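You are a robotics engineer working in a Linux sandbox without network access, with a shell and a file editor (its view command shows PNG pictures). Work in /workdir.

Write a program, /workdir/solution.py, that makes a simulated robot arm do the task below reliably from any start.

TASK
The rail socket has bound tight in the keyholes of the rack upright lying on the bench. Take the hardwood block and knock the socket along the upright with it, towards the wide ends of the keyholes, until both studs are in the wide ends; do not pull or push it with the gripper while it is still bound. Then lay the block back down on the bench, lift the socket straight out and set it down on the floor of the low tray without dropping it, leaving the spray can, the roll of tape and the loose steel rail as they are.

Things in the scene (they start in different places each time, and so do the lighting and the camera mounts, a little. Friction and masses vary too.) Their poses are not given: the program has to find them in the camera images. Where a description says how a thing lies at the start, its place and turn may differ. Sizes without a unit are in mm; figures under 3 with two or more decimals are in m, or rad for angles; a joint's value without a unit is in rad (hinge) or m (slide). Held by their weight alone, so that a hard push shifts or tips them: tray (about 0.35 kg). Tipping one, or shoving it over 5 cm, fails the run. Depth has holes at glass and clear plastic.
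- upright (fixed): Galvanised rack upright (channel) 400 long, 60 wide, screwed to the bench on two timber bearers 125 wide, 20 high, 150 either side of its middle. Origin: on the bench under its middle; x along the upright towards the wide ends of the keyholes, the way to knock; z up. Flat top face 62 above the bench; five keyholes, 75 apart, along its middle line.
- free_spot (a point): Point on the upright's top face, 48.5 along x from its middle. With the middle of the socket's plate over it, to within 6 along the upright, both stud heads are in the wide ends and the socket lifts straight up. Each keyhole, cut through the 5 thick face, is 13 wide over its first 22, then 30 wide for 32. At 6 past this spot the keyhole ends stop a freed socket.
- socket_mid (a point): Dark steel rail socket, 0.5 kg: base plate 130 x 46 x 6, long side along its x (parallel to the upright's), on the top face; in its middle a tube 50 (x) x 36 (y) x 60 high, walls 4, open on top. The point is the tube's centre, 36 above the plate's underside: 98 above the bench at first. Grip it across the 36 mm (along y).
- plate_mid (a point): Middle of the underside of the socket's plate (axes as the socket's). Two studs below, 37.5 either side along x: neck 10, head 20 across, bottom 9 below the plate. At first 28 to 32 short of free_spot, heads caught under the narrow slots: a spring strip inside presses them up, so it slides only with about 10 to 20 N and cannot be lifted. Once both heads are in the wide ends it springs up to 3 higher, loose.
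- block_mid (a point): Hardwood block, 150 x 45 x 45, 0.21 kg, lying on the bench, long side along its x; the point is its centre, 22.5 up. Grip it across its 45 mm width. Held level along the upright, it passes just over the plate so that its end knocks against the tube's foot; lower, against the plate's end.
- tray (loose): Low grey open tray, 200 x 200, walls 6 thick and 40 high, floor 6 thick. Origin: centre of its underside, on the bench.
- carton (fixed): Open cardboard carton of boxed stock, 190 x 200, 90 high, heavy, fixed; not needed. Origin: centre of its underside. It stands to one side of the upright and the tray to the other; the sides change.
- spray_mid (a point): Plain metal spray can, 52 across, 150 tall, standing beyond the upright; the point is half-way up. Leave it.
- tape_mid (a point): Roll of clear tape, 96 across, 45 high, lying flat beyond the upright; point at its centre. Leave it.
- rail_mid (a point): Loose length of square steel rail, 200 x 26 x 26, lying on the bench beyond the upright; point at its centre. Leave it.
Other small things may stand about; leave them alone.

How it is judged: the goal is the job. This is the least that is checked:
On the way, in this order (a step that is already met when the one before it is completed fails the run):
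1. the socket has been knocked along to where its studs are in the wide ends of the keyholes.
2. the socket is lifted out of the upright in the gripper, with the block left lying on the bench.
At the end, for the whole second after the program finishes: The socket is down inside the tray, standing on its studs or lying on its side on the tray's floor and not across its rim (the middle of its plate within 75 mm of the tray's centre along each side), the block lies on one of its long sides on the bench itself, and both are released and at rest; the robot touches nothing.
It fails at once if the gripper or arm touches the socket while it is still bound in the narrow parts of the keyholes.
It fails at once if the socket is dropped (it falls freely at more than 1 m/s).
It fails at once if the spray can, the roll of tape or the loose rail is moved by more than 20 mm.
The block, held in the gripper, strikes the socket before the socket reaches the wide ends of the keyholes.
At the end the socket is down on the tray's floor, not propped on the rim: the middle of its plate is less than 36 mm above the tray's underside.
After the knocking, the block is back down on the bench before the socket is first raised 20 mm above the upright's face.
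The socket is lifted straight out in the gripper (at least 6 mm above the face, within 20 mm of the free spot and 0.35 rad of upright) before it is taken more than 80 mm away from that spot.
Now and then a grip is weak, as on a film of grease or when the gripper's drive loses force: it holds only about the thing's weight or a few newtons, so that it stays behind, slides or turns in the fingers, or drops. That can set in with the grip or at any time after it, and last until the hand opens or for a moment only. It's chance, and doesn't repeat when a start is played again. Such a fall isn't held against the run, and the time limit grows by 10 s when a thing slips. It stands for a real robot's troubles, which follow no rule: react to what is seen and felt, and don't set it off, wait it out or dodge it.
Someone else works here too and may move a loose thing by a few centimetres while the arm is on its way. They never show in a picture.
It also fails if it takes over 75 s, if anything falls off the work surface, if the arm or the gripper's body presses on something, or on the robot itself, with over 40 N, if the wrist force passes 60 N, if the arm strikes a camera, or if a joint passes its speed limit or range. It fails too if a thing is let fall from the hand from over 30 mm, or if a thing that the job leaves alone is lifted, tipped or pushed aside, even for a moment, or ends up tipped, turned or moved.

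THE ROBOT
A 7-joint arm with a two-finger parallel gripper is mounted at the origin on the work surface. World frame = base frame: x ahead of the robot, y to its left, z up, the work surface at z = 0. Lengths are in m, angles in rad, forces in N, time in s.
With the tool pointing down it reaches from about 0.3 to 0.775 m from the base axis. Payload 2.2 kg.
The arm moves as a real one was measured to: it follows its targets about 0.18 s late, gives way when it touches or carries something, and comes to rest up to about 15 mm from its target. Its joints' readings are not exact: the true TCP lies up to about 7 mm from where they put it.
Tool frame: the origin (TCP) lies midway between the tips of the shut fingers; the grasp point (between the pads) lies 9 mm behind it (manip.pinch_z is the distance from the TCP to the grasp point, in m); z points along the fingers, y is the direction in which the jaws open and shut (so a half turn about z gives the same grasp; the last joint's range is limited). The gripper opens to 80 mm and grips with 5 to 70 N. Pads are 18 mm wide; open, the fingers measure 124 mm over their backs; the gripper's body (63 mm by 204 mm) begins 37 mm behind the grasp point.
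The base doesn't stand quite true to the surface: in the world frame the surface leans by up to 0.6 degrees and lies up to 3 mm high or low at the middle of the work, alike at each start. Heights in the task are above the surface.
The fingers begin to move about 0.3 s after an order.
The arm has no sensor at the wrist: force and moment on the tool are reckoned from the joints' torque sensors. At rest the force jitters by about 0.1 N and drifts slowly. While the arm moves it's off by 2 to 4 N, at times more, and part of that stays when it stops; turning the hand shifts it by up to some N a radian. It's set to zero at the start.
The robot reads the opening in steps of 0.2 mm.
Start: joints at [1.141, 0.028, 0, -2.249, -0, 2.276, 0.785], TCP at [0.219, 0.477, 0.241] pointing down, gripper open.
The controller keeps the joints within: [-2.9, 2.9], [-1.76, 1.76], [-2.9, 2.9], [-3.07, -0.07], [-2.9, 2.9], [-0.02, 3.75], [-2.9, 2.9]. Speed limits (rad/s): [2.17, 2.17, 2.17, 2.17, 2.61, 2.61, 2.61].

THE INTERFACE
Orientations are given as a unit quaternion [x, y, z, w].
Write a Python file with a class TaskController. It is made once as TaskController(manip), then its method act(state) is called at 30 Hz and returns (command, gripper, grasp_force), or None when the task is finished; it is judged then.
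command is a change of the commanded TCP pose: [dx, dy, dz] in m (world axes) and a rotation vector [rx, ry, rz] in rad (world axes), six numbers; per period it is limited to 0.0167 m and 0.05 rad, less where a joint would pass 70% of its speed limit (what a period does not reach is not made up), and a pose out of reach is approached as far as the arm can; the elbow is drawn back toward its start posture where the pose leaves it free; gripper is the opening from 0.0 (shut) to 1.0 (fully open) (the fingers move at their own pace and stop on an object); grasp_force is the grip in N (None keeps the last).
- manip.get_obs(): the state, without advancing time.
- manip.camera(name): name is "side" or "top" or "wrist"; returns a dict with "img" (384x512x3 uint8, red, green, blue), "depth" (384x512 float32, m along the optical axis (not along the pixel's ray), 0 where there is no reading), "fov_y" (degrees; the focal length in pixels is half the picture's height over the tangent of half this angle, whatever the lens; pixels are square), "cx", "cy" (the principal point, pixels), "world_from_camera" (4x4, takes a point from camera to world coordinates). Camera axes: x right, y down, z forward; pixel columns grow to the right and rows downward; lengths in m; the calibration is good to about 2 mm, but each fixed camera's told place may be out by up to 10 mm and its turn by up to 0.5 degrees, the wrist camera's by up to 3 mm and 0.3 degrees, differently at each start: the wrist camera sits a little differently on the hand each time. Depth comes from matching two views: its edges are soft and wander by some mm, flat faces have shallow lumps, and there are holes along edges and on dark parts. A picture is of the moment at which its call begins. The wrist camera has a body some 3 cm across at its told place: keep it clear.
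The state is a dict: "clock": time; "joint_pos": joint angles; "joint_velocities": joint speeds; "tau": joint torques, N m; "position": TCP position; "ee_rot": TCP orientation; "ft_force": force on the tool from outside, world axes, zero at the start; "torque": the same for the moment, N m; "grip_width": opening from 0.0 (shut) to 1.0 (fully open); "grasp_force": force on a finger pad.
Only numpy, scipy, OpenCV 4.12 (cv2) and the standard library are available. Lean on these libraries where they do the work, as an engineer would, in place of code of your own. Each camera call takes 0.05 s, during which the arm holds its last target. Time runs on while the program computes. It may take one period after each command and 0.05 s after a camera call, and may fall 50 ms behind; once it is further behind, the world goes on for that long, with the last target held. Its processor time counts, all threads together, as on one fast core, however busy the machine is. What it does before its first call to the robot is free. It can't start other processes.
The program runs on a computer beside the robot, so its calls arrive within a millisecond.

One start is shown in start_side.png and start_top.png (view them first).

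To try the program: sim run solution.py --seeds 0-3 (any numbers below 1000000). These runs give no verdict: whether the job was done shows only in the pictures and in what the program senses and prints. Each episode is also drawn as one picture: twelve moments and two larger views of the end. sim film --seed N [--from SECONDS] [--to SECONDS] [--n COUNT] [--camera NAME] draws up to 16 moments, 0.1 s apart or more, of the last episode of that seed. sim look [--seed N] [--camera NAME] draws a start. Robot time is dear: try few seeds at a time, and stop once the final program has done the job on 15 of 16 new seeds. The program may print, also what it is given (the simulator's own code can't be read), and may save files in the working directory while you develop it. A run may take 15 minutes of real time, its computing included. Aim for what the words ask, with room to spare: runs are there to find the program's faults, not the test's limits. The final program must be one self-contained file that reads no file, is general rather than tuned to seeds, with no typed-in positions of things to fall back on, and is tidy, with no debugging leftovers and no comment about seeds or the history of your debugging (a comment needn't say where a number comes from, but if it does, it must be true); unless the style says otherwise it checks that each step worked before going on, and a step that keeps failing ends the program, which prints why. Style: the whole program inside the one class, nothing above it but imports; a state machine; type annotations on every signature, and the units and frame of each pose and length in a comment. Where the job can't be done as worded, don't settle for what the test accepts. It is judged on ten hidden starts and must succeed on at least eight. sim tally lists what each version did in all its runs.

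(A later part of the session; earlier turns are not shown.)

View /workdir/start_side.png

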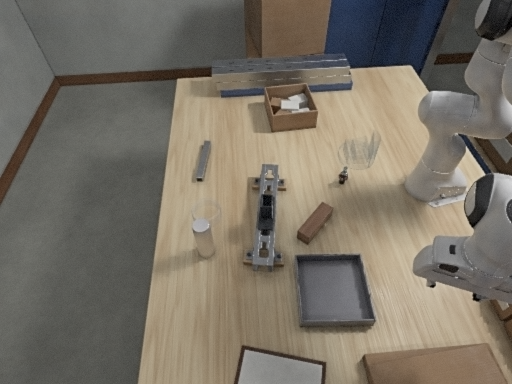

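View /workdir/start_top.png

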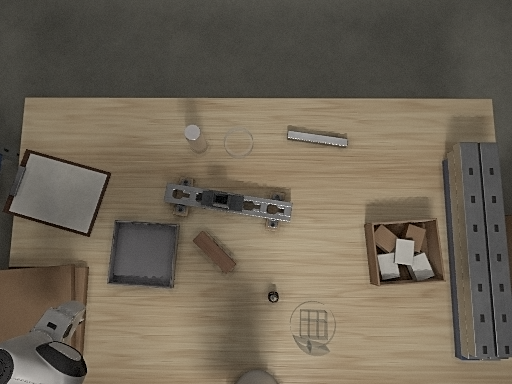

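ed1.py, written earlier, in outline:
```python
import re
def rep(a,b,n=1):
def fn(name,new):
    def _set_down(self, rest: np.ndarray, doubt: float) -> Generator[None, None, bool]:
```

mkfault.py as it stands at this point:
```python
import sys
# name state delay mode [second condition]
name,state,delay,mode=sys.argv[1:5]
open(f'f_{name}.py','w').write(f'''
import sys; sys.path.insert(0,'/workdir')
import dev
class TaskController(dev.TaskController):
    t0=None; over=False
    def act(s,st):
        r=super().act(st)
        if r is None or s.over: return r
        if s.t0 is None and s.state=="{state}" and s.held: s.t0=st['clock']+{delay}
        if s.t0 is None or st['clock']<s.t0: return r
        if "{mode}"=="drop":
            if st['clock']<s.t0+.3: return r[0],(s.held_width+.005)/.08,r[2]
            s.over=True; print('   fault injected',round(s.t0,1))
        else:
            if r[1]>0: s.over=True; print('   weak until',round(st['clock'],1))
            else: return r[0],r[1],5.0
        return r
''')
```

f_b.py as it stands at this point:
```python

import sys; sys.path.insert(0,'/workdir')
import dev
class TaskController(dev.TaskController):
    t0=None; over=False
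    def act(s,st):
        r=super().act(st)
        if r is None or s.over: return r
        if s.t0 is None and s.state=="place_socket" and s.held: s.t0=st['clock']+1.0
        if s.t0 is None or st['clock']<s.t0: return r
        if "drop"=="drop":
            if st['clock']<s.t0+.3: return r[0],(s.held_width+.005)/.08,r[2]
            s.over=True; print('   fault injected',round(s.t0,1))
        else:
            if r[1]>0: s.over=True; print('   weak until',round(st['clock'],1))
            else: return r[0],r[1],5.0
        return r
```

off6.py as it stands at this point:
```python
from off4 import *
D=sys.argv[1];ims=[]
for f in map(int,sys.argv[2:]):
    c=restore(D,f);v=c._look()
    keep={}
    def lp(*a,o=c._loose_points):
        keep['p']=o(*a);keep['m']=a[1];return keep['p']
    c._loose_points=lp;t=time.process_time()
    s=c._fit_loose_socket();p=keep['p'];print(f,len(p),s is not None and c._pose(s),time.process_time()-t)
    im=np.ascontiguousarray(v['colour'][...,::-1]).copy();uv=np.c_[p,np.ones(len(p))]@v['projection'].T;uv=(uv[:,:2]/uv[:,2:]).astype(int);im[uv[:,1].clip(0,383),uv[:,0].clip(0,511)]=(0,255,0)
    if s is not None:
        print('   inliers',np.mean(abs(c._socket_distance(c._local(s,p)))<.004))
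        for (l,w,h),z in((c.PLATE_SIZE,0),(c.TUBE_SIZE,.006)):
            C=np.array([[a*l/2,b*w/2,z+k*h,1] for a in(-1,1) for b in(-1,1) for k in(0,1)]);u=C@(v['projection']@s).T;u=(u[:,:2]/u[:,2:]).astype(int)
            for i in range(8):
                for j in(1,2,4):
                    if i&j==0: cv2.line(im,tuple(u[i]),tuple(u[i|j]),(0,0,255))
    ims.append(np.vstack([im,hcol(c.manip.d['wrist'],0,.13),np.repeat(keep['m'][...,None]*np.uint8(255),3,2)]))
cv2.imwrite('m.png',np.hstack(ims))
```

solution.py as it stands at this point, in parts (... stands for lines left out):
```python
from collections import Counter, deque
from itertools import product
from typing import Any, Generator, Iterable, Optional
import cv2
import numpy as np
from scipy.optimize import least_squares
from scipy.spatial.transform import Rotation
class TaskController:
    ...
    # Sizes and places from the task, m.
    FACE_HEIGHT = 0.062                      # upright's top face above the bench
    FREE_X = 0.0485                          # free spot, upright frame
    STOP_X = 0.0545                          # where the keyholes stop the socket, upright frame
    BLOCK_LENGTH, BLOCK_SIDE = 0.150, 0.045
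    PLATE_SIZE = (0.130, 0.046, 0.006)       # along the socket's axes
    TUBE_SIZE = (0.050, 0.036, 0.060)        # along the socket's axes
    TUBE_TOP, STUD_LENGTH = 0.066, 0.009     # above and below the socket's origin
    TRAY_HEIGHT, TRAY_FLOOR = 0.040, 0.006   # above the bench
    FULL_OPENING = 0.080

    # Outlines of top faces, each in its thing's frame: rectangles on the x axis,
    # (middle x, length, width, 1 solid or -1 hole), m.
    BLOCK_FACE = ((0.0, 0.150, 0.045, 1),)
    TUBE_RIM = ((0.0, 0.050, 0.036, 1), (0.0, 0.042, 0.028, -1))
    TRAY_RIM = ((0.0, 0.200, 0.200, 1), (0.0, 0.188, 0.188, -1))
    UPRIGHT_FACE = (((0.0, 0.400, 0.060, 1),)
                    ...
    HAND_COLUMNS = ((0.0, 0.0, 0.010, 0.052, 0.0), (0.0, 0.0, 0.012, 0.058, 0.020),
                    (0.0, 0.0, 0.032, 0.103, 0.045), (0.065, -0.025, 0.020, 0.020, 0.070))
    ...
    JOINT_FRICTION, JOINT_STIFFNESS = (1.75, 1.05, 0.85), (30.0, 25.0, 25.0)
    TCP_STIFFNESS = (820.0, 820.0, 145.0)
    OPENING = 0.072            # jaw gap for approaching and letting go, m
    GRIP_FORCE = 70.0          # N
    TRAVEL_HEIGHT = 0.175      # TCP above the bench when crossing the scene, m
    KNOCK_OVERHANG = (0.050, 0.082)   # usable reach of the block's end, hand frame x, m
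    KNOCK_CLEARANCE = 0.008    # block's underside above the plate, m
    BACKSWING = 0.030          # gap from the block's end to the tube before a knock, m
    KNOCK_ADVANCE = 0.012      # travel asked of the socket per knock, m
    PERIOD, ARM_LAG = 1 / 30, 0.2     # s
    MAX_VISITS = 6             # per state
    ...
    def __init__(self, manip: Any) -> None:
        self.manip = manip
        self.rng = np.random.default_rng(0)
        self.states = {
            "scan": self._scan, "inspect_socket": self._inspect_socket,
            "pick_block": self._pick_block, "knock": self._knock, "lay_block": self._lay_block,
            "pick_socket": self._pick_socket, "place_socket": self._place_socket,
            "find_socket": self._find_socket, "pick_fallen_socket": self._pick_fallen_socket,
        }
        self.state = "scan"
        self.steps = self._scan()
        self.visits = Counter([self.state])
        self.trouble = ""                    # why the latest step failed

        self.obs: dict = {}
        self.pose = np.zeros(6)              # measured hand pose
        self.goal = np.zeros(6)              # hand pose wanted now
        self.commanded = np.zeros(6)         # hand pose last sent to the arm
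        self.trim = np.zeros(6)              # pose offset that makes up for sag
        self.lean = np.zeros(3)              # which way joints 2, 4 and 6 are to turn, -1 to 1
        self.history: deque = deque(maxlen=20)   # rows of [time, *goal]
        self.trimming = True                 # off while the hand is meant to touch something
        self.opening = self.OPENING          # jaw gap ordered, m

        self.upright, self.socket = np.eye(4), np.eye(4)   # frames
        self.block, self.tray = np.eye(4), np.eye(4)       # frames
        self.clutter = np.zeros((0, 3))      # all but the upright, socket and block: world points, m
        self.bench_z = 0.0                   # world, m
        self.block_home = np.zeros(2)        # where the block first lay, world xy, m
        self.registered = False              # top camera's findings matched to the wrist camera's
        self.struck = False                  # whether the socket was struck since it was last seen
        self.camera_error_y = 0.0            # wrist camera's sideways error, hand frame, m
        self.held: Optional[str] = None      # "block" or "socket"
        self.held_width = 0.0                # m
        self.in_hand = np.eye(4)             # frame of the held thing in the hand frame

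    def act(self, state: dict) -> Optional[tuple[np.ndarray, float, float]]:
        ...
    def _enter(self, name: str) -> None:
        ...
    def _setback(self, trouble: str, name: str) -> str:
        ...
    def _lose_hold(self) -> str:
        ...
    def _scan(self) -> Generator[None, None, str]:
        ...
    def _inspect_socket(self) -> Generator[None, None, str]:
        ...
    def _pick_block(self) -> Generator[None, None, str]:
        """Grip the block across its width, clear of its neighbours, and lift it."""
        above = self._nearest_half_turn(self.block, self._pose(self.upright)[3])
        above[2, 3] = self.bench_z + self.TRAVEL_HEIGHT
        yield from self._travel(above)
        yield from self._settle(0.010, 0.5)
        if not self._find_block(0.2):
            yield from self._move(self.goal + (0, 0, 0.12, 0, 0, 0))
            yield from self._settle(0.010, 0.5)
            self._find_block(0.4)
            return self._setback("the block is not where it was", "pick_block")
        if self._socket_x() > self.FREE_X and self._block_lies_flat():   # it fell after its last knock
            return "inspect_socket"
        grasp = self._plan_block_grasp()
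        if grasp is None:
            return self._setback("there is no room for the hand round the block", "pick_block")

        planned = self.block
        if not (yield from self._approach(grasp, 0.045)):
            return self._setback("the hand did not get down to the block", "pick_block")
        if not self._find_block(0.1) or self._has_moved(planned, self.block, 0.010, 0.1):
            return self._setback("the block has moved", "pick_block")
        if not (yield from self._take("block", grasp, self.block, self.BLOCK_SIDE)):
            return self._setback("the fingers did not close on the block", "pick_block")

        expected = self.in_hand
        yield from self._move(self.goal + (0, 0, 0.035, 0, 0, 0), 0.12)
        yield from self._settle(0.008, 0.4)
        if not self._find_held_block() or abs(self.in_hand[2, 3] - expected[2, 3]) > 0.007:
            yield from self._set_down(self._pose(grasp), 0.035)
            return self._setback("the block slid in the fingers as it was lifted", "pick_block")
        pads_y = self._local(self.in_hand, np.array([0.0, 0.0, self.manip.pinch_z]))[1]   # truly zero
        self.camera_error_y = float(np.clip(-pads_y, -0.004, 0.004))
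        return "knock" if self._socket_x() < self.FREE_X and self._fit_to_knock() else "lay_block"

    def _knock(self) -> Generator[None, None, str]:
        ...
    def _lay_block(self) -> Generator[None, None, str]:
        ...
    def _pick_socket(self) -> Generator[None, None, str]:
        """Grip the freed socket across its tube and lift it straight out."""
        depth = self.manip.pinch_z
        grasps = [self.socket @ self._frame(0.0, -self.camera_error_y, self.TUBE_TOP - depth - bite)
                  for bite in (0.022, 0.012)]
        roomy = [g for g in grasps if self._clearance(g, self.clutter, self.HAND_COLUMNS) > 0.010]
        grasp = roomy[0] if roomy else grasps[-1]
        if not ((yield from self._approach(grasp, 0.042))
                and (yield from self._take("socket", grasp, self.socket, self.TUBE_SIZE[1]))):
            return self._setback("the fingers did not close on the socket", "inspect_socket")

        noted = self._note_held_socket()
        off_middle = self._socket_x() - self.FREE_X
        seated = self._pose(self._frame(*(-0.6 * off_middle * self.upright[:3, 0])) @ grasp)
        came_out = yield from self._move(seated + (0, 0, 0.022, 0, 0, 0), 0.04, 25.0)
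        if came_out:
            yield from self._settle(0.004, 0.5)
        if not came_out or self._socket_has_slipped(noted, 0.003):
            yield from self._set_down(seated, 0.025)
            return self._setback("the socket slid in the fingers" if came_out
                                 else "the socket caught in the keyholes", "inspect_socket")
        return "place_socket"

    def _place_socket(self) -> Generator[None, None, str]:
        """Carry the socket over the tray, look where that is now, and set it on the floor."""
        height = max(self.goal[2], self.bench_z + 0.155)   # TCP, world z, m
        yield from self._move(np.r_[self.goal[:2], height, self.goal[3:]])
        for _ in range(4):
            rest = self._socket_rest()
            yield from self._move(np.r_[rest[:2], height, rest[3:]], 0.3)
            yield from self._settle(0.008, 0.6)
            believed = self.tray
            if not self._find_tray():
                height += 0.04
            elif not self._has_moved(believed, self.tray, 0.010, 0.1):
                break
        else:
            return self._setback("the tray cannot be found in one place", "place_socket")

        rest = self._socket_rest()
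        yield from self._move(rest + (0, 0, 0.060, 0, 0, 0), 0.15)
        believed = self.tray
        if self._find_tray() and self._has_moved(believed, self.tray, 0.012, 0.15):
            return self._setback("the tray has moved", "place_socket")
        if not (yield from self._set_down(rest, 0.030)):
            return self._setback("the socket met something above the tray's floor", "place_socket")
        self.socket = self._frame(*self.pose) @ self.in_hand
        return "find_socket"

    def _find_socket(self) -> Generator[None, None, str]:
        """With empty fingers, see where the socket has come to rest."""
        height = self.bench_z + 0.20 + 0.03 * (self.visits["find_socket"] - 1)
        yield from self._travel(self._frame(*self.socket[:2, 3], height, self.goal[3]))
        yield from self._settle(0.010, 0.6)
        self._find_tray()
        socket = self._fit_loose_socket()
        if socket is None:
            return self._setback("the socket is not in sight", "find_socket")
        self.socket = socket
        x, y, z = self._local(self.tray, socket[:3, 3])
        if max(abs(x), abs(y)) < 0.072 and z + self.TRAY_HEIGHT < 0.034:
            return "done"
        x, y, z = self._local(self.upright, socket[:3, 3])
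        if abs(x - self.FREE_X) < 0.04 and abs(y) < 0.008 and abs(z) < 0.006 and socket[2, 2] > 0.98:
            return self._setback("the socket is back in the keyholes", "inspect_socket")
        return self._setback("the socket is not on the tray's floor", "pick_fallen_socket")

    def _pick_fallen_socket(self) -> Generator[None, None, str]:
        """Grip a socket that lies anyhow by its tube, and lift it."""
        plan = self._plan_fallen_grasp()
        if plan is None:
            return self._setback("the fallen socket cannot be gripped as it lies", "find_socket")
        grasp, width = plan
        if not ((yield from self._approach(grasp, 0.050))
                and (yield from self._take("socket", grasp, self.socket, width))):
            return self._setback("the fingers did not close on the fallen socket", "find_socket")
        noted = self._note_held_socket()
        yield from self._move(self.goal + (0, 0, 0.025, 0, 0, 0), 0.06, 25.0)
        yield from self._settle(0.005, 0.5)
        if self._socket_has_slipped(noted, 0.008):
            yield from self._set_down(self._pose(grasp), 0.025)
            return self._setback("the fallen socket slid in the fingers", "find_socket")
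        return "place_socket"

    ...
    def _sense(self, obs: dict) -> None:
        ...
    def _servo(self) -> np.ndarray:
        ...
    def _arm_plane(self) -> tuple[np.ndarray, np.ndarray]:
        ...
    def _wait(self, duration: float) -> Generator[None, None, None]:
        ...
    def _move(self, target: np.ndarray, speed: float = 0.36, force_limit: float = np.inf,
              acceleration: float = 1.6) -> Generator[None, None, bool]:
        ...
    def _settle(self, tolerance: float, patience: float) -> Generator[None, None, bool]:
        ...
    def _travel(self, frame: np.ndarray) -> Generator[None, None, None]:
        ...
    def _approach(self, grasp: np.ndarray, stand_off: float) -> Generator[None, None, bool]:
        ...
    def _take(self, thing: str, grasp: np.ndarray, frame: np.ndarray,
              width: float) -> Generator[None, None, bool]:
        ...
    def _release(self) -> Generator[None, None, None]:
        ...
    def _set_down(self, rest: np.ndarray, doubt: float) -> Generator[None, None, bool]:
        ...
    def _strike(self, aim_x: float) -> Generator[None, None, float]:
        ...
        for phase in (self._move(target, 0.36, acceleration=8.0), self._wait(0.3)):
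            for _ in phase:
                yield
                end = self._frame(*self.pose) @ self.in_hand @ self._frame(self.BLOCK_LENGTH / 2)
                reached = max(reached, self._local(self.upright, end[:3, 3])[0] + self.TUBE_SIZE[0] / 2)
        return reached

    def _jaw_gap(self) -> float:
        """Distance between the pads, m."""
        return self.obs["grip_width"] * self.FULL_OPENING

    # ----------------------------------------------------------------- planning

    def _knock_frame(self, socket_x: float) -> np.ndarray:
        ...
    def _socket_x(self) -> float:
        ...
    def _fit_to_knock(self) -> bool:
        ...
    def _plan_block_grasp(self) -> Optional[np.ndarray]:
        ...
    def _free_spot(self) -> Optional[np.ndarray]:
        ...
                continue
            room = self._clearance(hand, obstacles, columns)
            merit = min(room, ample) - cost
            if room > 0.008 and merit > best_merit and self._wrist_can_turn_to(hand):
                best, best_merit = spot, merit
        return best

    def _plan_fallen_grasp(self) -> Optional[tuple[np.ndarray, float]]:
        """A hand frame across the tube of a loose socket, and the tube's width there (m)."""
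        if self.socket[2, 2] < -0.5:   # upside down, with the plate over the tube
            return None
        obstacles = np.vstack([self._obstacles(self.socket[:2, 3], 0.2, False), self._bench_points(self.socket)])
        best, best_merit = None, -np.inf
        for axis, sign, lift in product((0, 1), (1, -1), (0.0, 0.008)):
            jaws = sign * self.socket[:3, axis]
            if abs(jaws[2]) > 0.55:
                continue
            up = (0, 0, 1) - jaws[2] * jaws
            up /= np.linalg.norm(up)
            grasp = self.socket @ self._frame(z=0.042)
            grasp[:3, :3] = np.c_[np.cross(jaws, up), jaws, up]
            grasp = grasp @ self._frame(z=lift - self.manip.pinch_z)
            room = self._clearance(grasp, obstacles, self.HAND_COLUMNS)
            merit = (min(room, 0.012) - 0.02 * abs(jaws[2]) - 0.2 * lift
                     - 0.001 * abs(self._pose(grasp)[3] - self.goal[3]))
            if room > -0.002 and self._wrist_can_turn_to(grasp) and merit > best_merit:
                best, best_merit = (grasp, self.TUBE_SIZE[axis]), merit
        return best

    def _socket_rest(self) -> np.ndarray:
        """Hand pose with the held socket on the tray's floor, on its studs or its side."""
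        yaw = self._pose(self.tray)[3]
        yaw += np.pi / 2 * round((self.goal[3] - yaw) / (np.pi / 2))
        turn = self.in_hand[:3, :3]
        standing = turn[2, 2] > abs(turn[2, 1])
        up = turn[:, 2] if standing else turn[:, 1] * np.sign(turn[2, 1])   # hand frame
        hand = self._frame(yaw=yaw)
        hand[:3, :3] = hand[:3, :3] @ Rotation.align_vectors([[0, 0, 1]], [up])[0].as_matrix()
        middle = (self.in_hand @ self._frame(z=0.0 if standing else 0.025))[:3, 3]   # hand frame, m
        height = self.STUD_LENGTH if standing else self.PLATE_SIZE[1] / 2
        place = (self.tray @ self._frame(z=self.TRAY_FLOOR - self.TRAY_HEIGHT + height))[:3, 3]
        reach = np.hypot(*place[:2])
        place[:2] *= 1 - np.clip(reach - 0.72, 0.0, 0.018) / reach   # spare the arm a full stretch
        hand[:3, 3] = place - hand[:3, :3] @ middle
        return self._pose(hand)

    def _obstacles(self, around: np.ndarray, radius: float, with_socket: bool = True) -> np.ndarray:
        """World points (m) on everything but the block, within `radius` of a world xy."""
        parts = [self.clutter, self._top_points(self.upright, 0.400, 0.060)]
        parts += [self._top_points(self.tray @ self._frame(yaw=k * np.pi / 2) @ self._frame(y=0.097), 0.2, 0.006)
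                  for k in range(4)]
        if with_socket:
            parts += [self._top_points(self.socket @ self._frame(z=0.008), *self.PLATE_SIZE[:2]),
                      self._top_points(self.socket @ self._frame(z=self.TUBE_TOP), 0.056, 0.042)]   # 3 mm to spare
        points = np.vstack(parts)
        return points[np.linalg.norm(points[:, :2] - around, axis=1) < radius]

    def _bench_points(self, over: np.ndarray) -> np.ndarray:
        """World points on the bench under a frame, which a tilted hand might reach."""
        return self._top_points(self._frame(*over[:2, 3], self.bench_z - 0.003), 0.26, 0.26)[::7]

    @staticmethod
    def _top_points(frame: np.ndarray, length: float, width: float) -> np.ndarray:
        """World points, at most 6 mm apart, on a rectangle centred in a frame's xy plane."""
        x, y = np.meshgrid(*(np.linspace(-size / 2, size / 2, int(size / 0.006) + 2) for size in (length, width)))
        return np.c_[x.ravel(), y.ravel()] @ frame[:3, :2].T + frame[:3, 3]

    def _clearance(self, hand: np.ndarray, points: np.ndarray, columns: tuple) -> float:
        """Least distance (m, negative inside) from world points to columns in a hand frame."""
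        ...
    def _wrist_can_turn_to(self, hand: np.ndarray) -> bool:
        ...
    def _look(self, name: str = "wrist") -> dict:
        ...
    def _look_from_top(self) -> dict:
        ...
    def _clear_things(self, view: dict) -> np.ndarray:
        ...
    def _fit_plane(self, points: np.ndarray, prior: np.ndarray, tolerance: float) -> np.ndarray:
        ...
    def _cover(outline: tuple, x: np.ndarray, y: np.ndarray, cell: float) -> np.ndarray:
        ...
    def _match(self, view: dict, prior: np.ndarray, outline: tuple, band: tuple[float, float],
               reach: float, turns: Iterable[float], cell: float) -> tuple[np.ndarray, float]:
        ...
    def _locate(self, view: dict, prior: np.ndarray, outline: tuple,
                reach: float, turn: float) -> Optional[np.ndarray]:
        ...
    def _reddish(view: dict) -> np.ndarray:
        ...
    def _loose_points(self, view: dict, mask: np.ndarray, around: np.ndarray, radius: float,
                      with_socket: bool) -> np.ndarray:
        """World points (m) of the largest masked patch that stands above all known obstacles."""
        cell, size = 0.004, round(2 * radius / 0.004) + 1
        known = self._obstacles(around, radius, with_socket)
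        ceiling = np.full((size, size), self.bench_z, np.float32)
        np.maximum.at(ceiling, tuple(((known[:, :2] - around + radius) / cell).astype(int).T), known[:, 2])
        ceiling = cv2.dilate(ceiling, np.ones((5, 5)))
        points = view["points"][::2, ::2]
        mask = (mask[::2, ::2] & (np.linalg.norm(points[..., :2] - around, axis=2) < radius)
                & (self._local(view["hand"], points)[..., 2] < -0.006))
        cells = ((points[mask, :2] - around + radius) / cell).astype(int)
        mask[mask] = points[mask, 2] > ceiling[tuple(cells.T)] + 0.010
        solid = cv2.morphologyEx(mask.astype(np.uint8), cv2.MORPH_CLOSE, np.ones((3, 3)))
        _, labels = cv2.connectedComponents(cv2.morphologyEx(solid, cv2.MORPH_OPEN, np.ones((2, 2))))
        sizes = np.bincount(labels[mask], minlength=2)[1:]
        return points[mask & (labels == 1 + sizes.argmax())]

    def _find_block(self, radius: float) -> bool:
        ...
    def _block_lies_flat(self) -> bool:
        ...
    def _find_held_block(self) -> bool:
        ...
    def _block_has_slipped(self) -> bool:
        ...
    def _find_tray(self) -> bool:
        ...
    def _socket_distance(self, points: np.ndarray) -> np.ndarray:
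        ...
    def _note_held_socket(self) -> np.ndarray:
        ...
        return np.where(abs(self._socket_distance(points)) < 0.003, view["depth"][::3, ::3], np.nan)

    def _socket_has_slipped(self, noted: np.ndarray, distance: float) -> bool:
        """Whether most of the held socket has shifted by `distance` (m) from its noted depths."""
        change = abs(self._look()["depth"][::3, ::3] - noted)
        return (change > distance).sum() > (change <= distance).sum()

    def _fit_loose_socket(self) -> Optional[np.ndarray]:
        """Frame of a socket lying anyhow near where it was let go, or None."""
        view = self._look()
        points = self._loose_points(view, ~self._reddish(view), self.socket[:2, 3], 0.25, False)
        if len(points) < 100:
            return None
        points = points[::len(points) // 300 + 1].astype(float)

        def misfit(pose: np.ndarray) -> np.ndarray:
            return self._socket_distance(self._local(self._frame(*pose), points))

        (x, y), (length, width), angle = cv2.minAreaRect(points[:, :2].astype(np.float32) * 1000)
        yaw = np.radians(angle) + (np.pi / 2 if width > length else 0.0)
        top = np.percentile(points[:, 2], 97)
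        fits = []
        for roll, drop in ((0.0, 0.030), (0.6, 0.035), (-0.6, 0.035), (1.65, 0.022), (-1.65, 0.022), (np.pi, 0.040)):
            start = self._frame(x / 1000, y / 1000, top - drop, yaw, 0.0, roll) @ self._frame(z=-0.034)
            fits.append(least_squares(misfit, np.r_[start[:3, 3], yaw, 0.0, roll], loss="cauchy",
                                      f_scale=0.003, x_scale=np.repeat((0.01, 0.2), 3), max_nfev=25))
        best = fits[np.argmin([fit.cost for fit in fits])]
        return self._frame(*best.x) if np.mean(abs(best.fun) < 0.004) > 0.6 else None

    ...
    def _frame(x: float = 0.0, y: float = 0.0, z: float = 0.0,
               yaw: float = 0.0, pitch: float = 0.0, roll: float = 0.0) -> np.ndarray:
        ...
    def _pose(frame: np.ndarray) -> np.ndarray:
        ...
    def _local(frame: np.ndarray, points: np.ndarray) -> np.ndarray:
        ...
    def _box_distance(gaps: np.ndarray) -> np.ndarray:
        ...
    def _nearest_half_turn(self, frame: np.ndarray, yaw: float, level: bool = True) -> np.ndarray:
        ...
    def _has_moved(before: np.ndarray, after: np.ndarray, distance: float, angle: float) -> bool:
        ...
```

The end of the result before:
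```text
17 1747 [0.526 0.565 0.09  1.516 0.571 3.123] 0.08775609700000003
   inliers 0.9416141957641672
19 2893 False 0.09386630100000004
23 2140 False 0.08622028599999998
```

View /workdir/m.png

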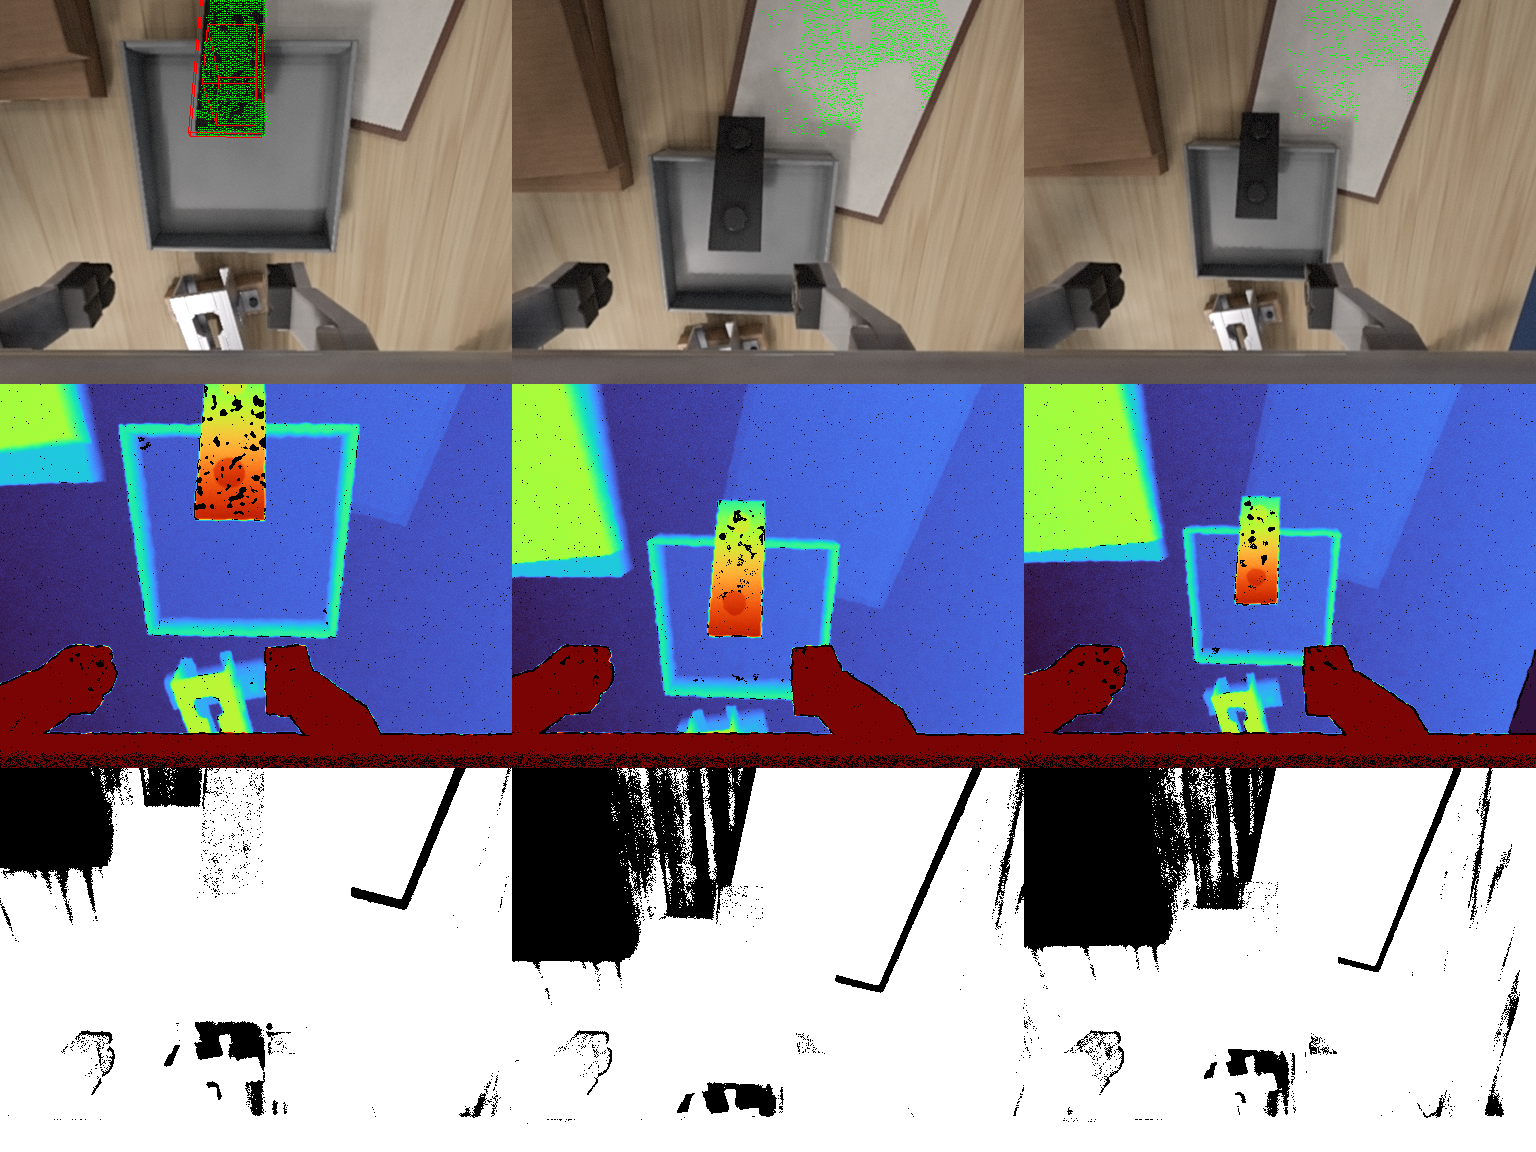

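```bash
cd /workdir; cat > ed6.py <<'E'
import ed1
from ed1 import rep,fn
rep("ceiling = np.full((size, size), self.bench_z, np.float32)","ceiling = np.full((size, size), self.bench_z + 0.012, np.float32)   # above flat things")
fn('_place_socket','''
    def _place_socket(self) -> Generator[None, None, str]:
        """Carry the socket low to the tray, look where that is now, and set it on the floor."""
        height = max(self.goal[2], self._carrying_height())   # TCP, world z, m
        yield from self._move(np.r_[self.goal[:2], height, self.goal[3:]])
        for _ in range(4):
            rest = self._socket_rest()
            yield from self._move(np.r_[rest[:2], height, rest[3], 0.0, 0.0], 0.3)
            yield from self._settle(0.008, 0.6)
            believed = self.tray
            if not self._find_tray(self._look()):
                height += 0.04
            elif not self._has_moved(believed, self.tray, 0.012, 0.1):
                break
        else:
            return self._setback("the tray cannot be found in one place", "place_socket")

        rest = self._socket_rest()
        yield from self._move(rest + (0, 0, 0.050, 0, 0, 0), 0.15)
        believed = self.tray
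        if self._find_tray(self._look()) and self._has_moved(believed, self.tray, 0.012, 0.15):
            return self._setback("the tray has moved", "place_socket")
        if not (yield from self._set_down(rest, 0.030)):
            return self._setback("the socket met something above the tray's floor", "place_socket")
        self.socket = self._frame(*self.pose) @ self.in_hand
        return "find_socket"
''')
fn('_find_socket','''
    def _find_socket(self) -> Generator[None, None, str]:
        """With empty fingers, see where the socket has come to rest."""
        height = self.bench_z + 0.21   # TCP, world z, m
        for _ in range(4):
            believed = self.socket[:2, 3]
            yield from self._travel(self._frame(*believed, height, self.goal[3]))
            yield from self._settle(0.010, 0.6)
            view = self._look()
            self._find_tray(view)
            if not self._fit_loose_socket(view):
                height += 0.06
            elif np.linalg.norm(self.socket[:2, 3] - believed) < 0.04:
                break
        else:
            return self._setback("the socket is not in sight", "find_socket")
        x, y, z = self._local(self.tray, self.socket[:3, 3])
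        if max(abs(x), abs(y)) < 0.073 and z + self.TRAY_HEIGHT < 0.034:
            return "done"
        x, y, z = self._local(self.upright, self.socket[:3, 3])
        if abs(x - self.FREE_X) < 0.012 and abs(y) < 0.008 and abs(z) < 0.006 and self.socket[2, 2] > 0.98:
            return self._setback("the socket is back in the keyholes", "inspect_socket")
        return self._setback("the socket is not on the tray's floor", "pick_fallen_socket")
''')
fn('_plan_fallen_grasp','''
    def _plan_fallen_grasp(self) -> Optional[tuple[np.ndarray, float]]:
        """A hand frame on a loose socket, and the socket's width there (m)."""
        # Grips as (axis of the jaws, z of the grasp point, width), socket frame, m.
        if self.socket[2, 2] < -0.5:   # upside down, with the plate over the tube
            grips = ((1, 0.003, self.PLATE_SIZE[1]),)
        else:
            grips = ((0, 0.044, self.TUBE_SIZE[0]), (1, 0.044, self.TUBE_SIZE[1]))
        obstacles = np.vstack([self._obstacles(self.socket[:2, 3], 0.2, False), self._bench_points(self.socket)])
        best, best_merit = None, -np.inf
        for (axis, z, width), sign, lift in product(grips, (1, -1), (0.0, 0.008)):
            jaws = sign * self.socket[:3, axis]
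            if abs(jaws[2]) > 0.65:
                continue
            up = (0, 0, 1) - jaws[2] * jaws
            up /= np.linalg.norm(up)
            grasp = self.socket @ self._frame(z=z)
            grasp[:3, :3] = np.c_[np.cross(jaws, up), jaws, up]
            grasp = grasp @ self._frame(z=lift - self.manip.pinch_z)
            room = self._clearance(grasp, obstacles, self.HAND_COLUMNS)
            merit = (min(room, 0.012) - 0.02 * abs(jaws[2]) - 0.2 * lift
                     - 0.001 * abs(self._pose(grasp)[3] - self.goal[3]))
            if room > -0.002 and self._wrist_can_turn_to(grasp) and merit > best_merit:
                best, best_merit = (grasp, width), merit
        return best
''')
fn('_socket_rest','''
    def _socket_rest(self) -> np.ndarray:
        """Hand pose at which the held socket touches the middle of the tray's floor.

        The hand tilts to bring it onto its studs or its side, or far enough for it to settle so.
        """
        yaw = self._pose(self.tray)[3]
        yaw += np.pi / 2 * round((self.goal[3] - yaw) / (np.pi / 2))
        _, across, along_tube = self.in_hand[:3, :3].T   # hand frame
        up = along_tube if along_tube[2] > abs(across[2]) else across * np.copysign(1, across[2])
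        tilt = Rotation.align_vectors([[0, 0, 1]], [up])[0].as_rotvec()
        tilt /= max(1.0, np.linalg.norm(tilt) / 0.5)
        hand = self._frame(yaw=yaw)
        hand[:3, :3] = hand[:3, :3] @ Rotation.from_rotvec(tilt).as_matrix()
        socket = hand @ self.in_hand
        middle = self.tray[:2, 3]
        reach = np.linalg.norm(middle)
        middle = middle * (1 - np.clip(reach - 0.72, 0.0, 0.018) / reach)   # spare the arm a full stretch
        hand[:2, 3] = middle - socket[:2, 3]
        hand[2, 3] = self.tray[2, 3] - self.TRAY_HEIGHT + self.TRAY_FLOOR - self._lowest_z(socket)
        return self._pose(hand)

    def _lowest_z(self, socket: np.ndarray) -> float:
        """World z (m) of the lowest corner of a socket at a frame."""
        return min(socket[2, 3] + socket[2, 2] * z - abs(socket[2, :2]) @ size[:2] / 2
                   for size, z in ((self.STUDS_SIZE, -self.STUDS_SIZE[2]), (self.PLATE_SIZE, 0.0),
                                   (self.PLATE_SIZE, self.PLATE_SIZE[2]), (self.TUBE_SIZE, self.TUBE_TOP)))

    def _carrying_height(self) -> float:
        """TCP height (world z, m) at which the held socket clears everything on its way to the tray."""
        way = np.linspace(self.goal[:2], self.tray[:2, 3], 12)
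        highest = max(self._obstacles(place, 0.085, False)[:, 2].max(initial=self.tray[2, 3]) for place in way)
        hang = self._lowest_z(self._frame(0.0, 0.0, 0.0, *self.goal[3:]) @ self.in_hand)
        return highest + 0.024 - min(hang, self._lowest_z(self.in_hand))
''')
rep('''    TUBE_TOP, STUD_LENGTH = 0.066, 0.009     # above and below the socket's origin
''','''    STUDS_SIZE = (0.095, 0.020, 0.009)       # box round both studs, along the socket's axes
    TUBE_TOP = 0.066                         # above the socket's origin
''')
fn('_find_tray','''
    def _find_tray(self, view: dict) -> bool:
        """Seek the tray's rim near where it was; update its frame."""
        tray = self._locate(view, self.tray, self.TRAY_RIM, 0.08, 0.3)
        if tray is not None:
            self.tray = self._frame(*self._pose(tray)[:4])
        return tray is not None
''')
rep('''    def _fit_loose_socket(self) -> Optional[np.ndarray]:
        """Frame of a socket lying anyhow near where it was let go, or None."""
        view = self._look()
''','''    def _fit_loose_socket(self, view: dict) -> bool:
        """Seek the socket, lying anyhow, near where it was; update its frame."""
''')
rep('''        if len(points) < 100:
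            return None
''','''        if len(points) < 100:
            return False
''')
rep('''        return self._frame(*best.x) if np.mean(abs(best.fun) < 0.004) > 0.6 else None
''','''        if np.mean(abs(best.fun) < 0.004) < 0.6:
            return False
        self.socket = self._frame(*best.x)
        return True
''')
rep('''    def _jaw_gap(self)''','''    def _grip_is_weak(self) -> bool:
        """Whether the pads press with much less than the force ordered."""
        return self.obs["grasp_force"] < 0.55 * self.GRIP_FORCE

    def _jaw_gap(self)''')
rep('''if not self._find_held_block() or abs(self.in_hand[2, 3] - expected[2, 3]) > 0.007:''','''if self._grip_is_weak() or not self._find_held_block() or abs(self.in_hand - expected)[2, 3] > 0.007:''')
rep('"the block slid in the fingers as it was lifted"','"the grip on the block did not hold"')
rep('''if not came_out or self._socket_has_slipped(noted, 0.003):''','''if not came_out or self._socket_has_slipped(noted, 0.003) or self._grip_is_weak():''')
rep('"the socket slid in the fingers" if','"the grip on the socket did not hold" if')
rep('''if self._socket_has_slipped(noted, 0.008):''','''if self._socket_has_slipped(noted, 0.008) or self._grip_is_weak():''')
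rep('"the fallen socket slid in the fingers"','"the grip on the fallen socket did not hold"')
open('solution.py','w').write(ed1.s)
E
python3 ed6.py; sed -i 's/s=c._fit_loose_socket();/s=c.socket if c._fit_loose_socket(v) else None;/' off6.py; OMP_NUM_THREADS=1 python3 off6.py runs/15427_25667 17 19 23; python3 mkfault.py b place_socket 0.8 drop; sim run f_b.py --seeds 8-10
```

```text
17 1729 [0.53  0.557 0.095 1.464 0.571 3.093] 0.09120978000000002
   inliers 0.9618276460381724
19 1476 [0.531 0.563 0.092 1.481 0.571 3.1  ] 0.09139841100000001
   inliers 0.9640921409214093
23 921 [0.534 0.564 0.09  1.471 0.574 3.095] 0.0990094239999999
   inliers 0.9489685124864278
seed 8: ran (31.83 s, 0.13 s of it while the program computed)
  peaks (forces smoothed over 0.04 s; joint_speed as a share of its limit): {'wrist_N': 10.59, 'joint_speed': 0.63}; upsets: ['block was moved 16 mm at 3.3 s']
  printed:
    /workdir/runs/15591_28661
    0.0 scan -> inspect_socket 
    2.2 inspect_socket -> pick_block socket [19, 0, 0, 12, 0, 0]
       grasp [20, 0, -28, 0, 0, 0] room 16
    8.7 pick_block -> knock in_hand [-13, 1, 26, -12, -4, 2] camy 0.9
       strike aim 35.0 reached 33.5
       strike aim 47.8 reached 45.1
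       strike aim 54.0 reached 52.6
    15.7 knock -> lay_block in_hand [-14, 1, 26, 0, -5, 2] camy 0.9
       set down True [-1.9  0.3 -8.6 -2.8 -1.3 -2.8]
    21.0 lay_block -> inspect_socket block [369, -92, 50, 1742, 8, -1]
    22.9 inspect_socket -> pick_socket socket [52, 1, 3, 35, 0, 0]
    27.9 pick_socket -> place_socket 
       fault injected 28.7
    29.5 s: the socket slipped out of the fingers; next: find_socket
    29.5 place_socket -> find_socket 
    30.4 find_socket -> done in tray [-3, 6, -24, 195, -1, 0]
    Done: the socket is in the tray.
seed 9: ran (45.98 s, 0.28 s of it while the program computed)
  peaks (forces smoothed over 0.04 s; joint_speed as a share of its limit): {'wrist_N': 9.8, 'joint_speed': 0.56}; upsets: ['block was moved 22 mm at 3.6 s']
  printed:
    /workdir/runs/15591_28660
    0.0 scan -> inspect_socket 
    2.9 inspect_socket -> pick_block socket [19, 0, 0, -12, 0, 0]
       grasp [8, 0, -28, 0, 0, 0] room 54
    9.1 pick_block -> knock in_hand [-2, -2, 26, 0, -4, 1] camy -2.0
       strike aim 35.0 reached 32.4
       strike aim 47.4 reached 47.3
       strike aim 52.5 reached 55.0
    15.9 knock -> lay_block in_hand [-2, -2, 25, 0, -6, 0] camy -2.0
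       set down True [-2.4  0.6 -5.6 -0.3 -2.1  0.2]
    21.0 lay_block -> inspect_socket block [465, -103, 50, 1726, 5, -2]
    22.7 inspect_socket -> pick_socket socket [54, 1, 3, 23, 0, 0]
    27.8 pick_socket -> place_socket 
       fault injected 28.6
    29.4 s: the socket slipped out of the fingers; next: find_socket
    29.4 place_socket -> find_socket 
    31.3 s: the socket is not on the tray's floor; next: pick_fallen_socket
    31.3 find_socket -> pick_fallen_socket in tray [44, 236, -19, 1643, -4, -1663]
    38.3 pick_fallen_socket -> place_socket 
       set down True [ 2.1 -1.9 -1.2 -0.6 -4.1 -8.5]
    43.0 place_socket -> find_socket 
    44.5 find_socket -> done in tray [-3, 1, -10, 1639, 8, -1656]
    Done: the socket is in the tray.
seed 10: ran (33.79 s, 0.56 s of it while the program computed)
  peaks (forces smoothed over 0.04 s; joint_speed as a share of its limit): {'wrist_N': 9.34, 'joint_speed': 0.46}
  printed:
    /workdir/runs/15591_28662
    0.0 scan -> inspect_socket 
    2.9 inspect_socket -> pick_block socket [19, 0, 0, 0, 0, 0]
       grasp [8, -1, -16, 0, 0, -120] room 19
    9.2 pick_block -> knock in_hand [-4, 0, 14, -12, -6, 113] camy 0.6
       strike aim 35.0 reached 31.3
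       strike aim 47.1 reached 45.9
       strike aim 53.4 reached 54.0
    16.2 knock -> lay_block in_hand [-4, 0, 14, 0, -7, 113] camy 0.6
       set down True [-1.9 -0.3 -3.8  0.9  1.4 -2.7]
    21.3 lay_block -> inspect_socket block [397, 65, 49, 1368, 0, -6]
    22.8 inspect_socket -> pick_socket socket [53, 1, 3, 35, 0, 0]
    27.7 pick_socket -> place_socket 
       fault injected 28.5
    29.4 s: the socket slipped out of the fingers; next: find_socket
    29.4 place_socket -> find_socket 
    31.2 s: the socket is not on the tray's floor; next: pick_fallen_socket
    31.2 find_socket -> pick_fallen_socket in tray [-43, -162, -14, 1027, 12, -1675]
    31.2 s: the fallen socket cannot be gripped as it lies; next: find_socket
    31.2 pick_fallen_socket -> find_socket 
    31.5 s: the socket is not on the tray's floor; next: pick_fallen_socket
    31.5 find_socket -> pick_fallen_socket in tray [-44, -162, -14, 1030, 6, -1676]
    31.5 s: the fallen socket cannot be gripped as it lies; next: find_socket
    31.5 pick_fallen_socket -> find_socket 
    31.7 s: the socket is not on the tray's floor; next: pick_fallen_socket
    31.7 find_socket -> pick_fallen_socket in tray [-44, -163, -14, 1028, -2, -1685]
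    31.7 s: the fallen socket cannot be gripped as it lies; next: find_socket
    31.7 pick_fallen_socket -> find_socket 
    31.9 s: the socket is not on the tray's floor; next: pick_fallen_socket
    31.9 find_socket -> pick_fallen_socket in tray [-43, -162, -14, 1029, -11, -1678]
    31.9 s: the fallen socket cannot be gripped as it lies; next: find_socket
    31.9 pick_fallen_socket -> find_socket 
    32.2 s: the socket is not on the tray's floor; next: pick_fallen_socket
    32.2 find_socket -> pick_fallen_socket in tray [-43, -162, -15, 1024, 0, -1677]
    32.2 s: the fallen socket cannot be gripped as it lies; next: find_socket
    32.2 pick_fallen_socket -> find_socket 
    32.4 s: the socket is not on the tray's floor; next: pick_fallen_socket
    32.4 find_socket -> pick_fallen_socket in tray [-43, -162, -15, 1024, 7, -1679]
    32.4 s: the fallen socket cannot be gripped as it lies; next: find_socket
    32.4 pick_fallen_socket -> find_socket 
    Giving up: find_socket was tried 6 times; last trouble: the fallen socket cannot be gripped as it lies.
seed 8 drawn, picture: /workdir/pics/film_31_8.png
seed 9 drawn, picture: /workdir/pics/film_31_9.png
seed 10 drawn, picture: /workdir/pics/film_31_10.png
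3 run
```

View /workdir/pics/film_31_10.png

View /workdir/pics/film_31_9.png

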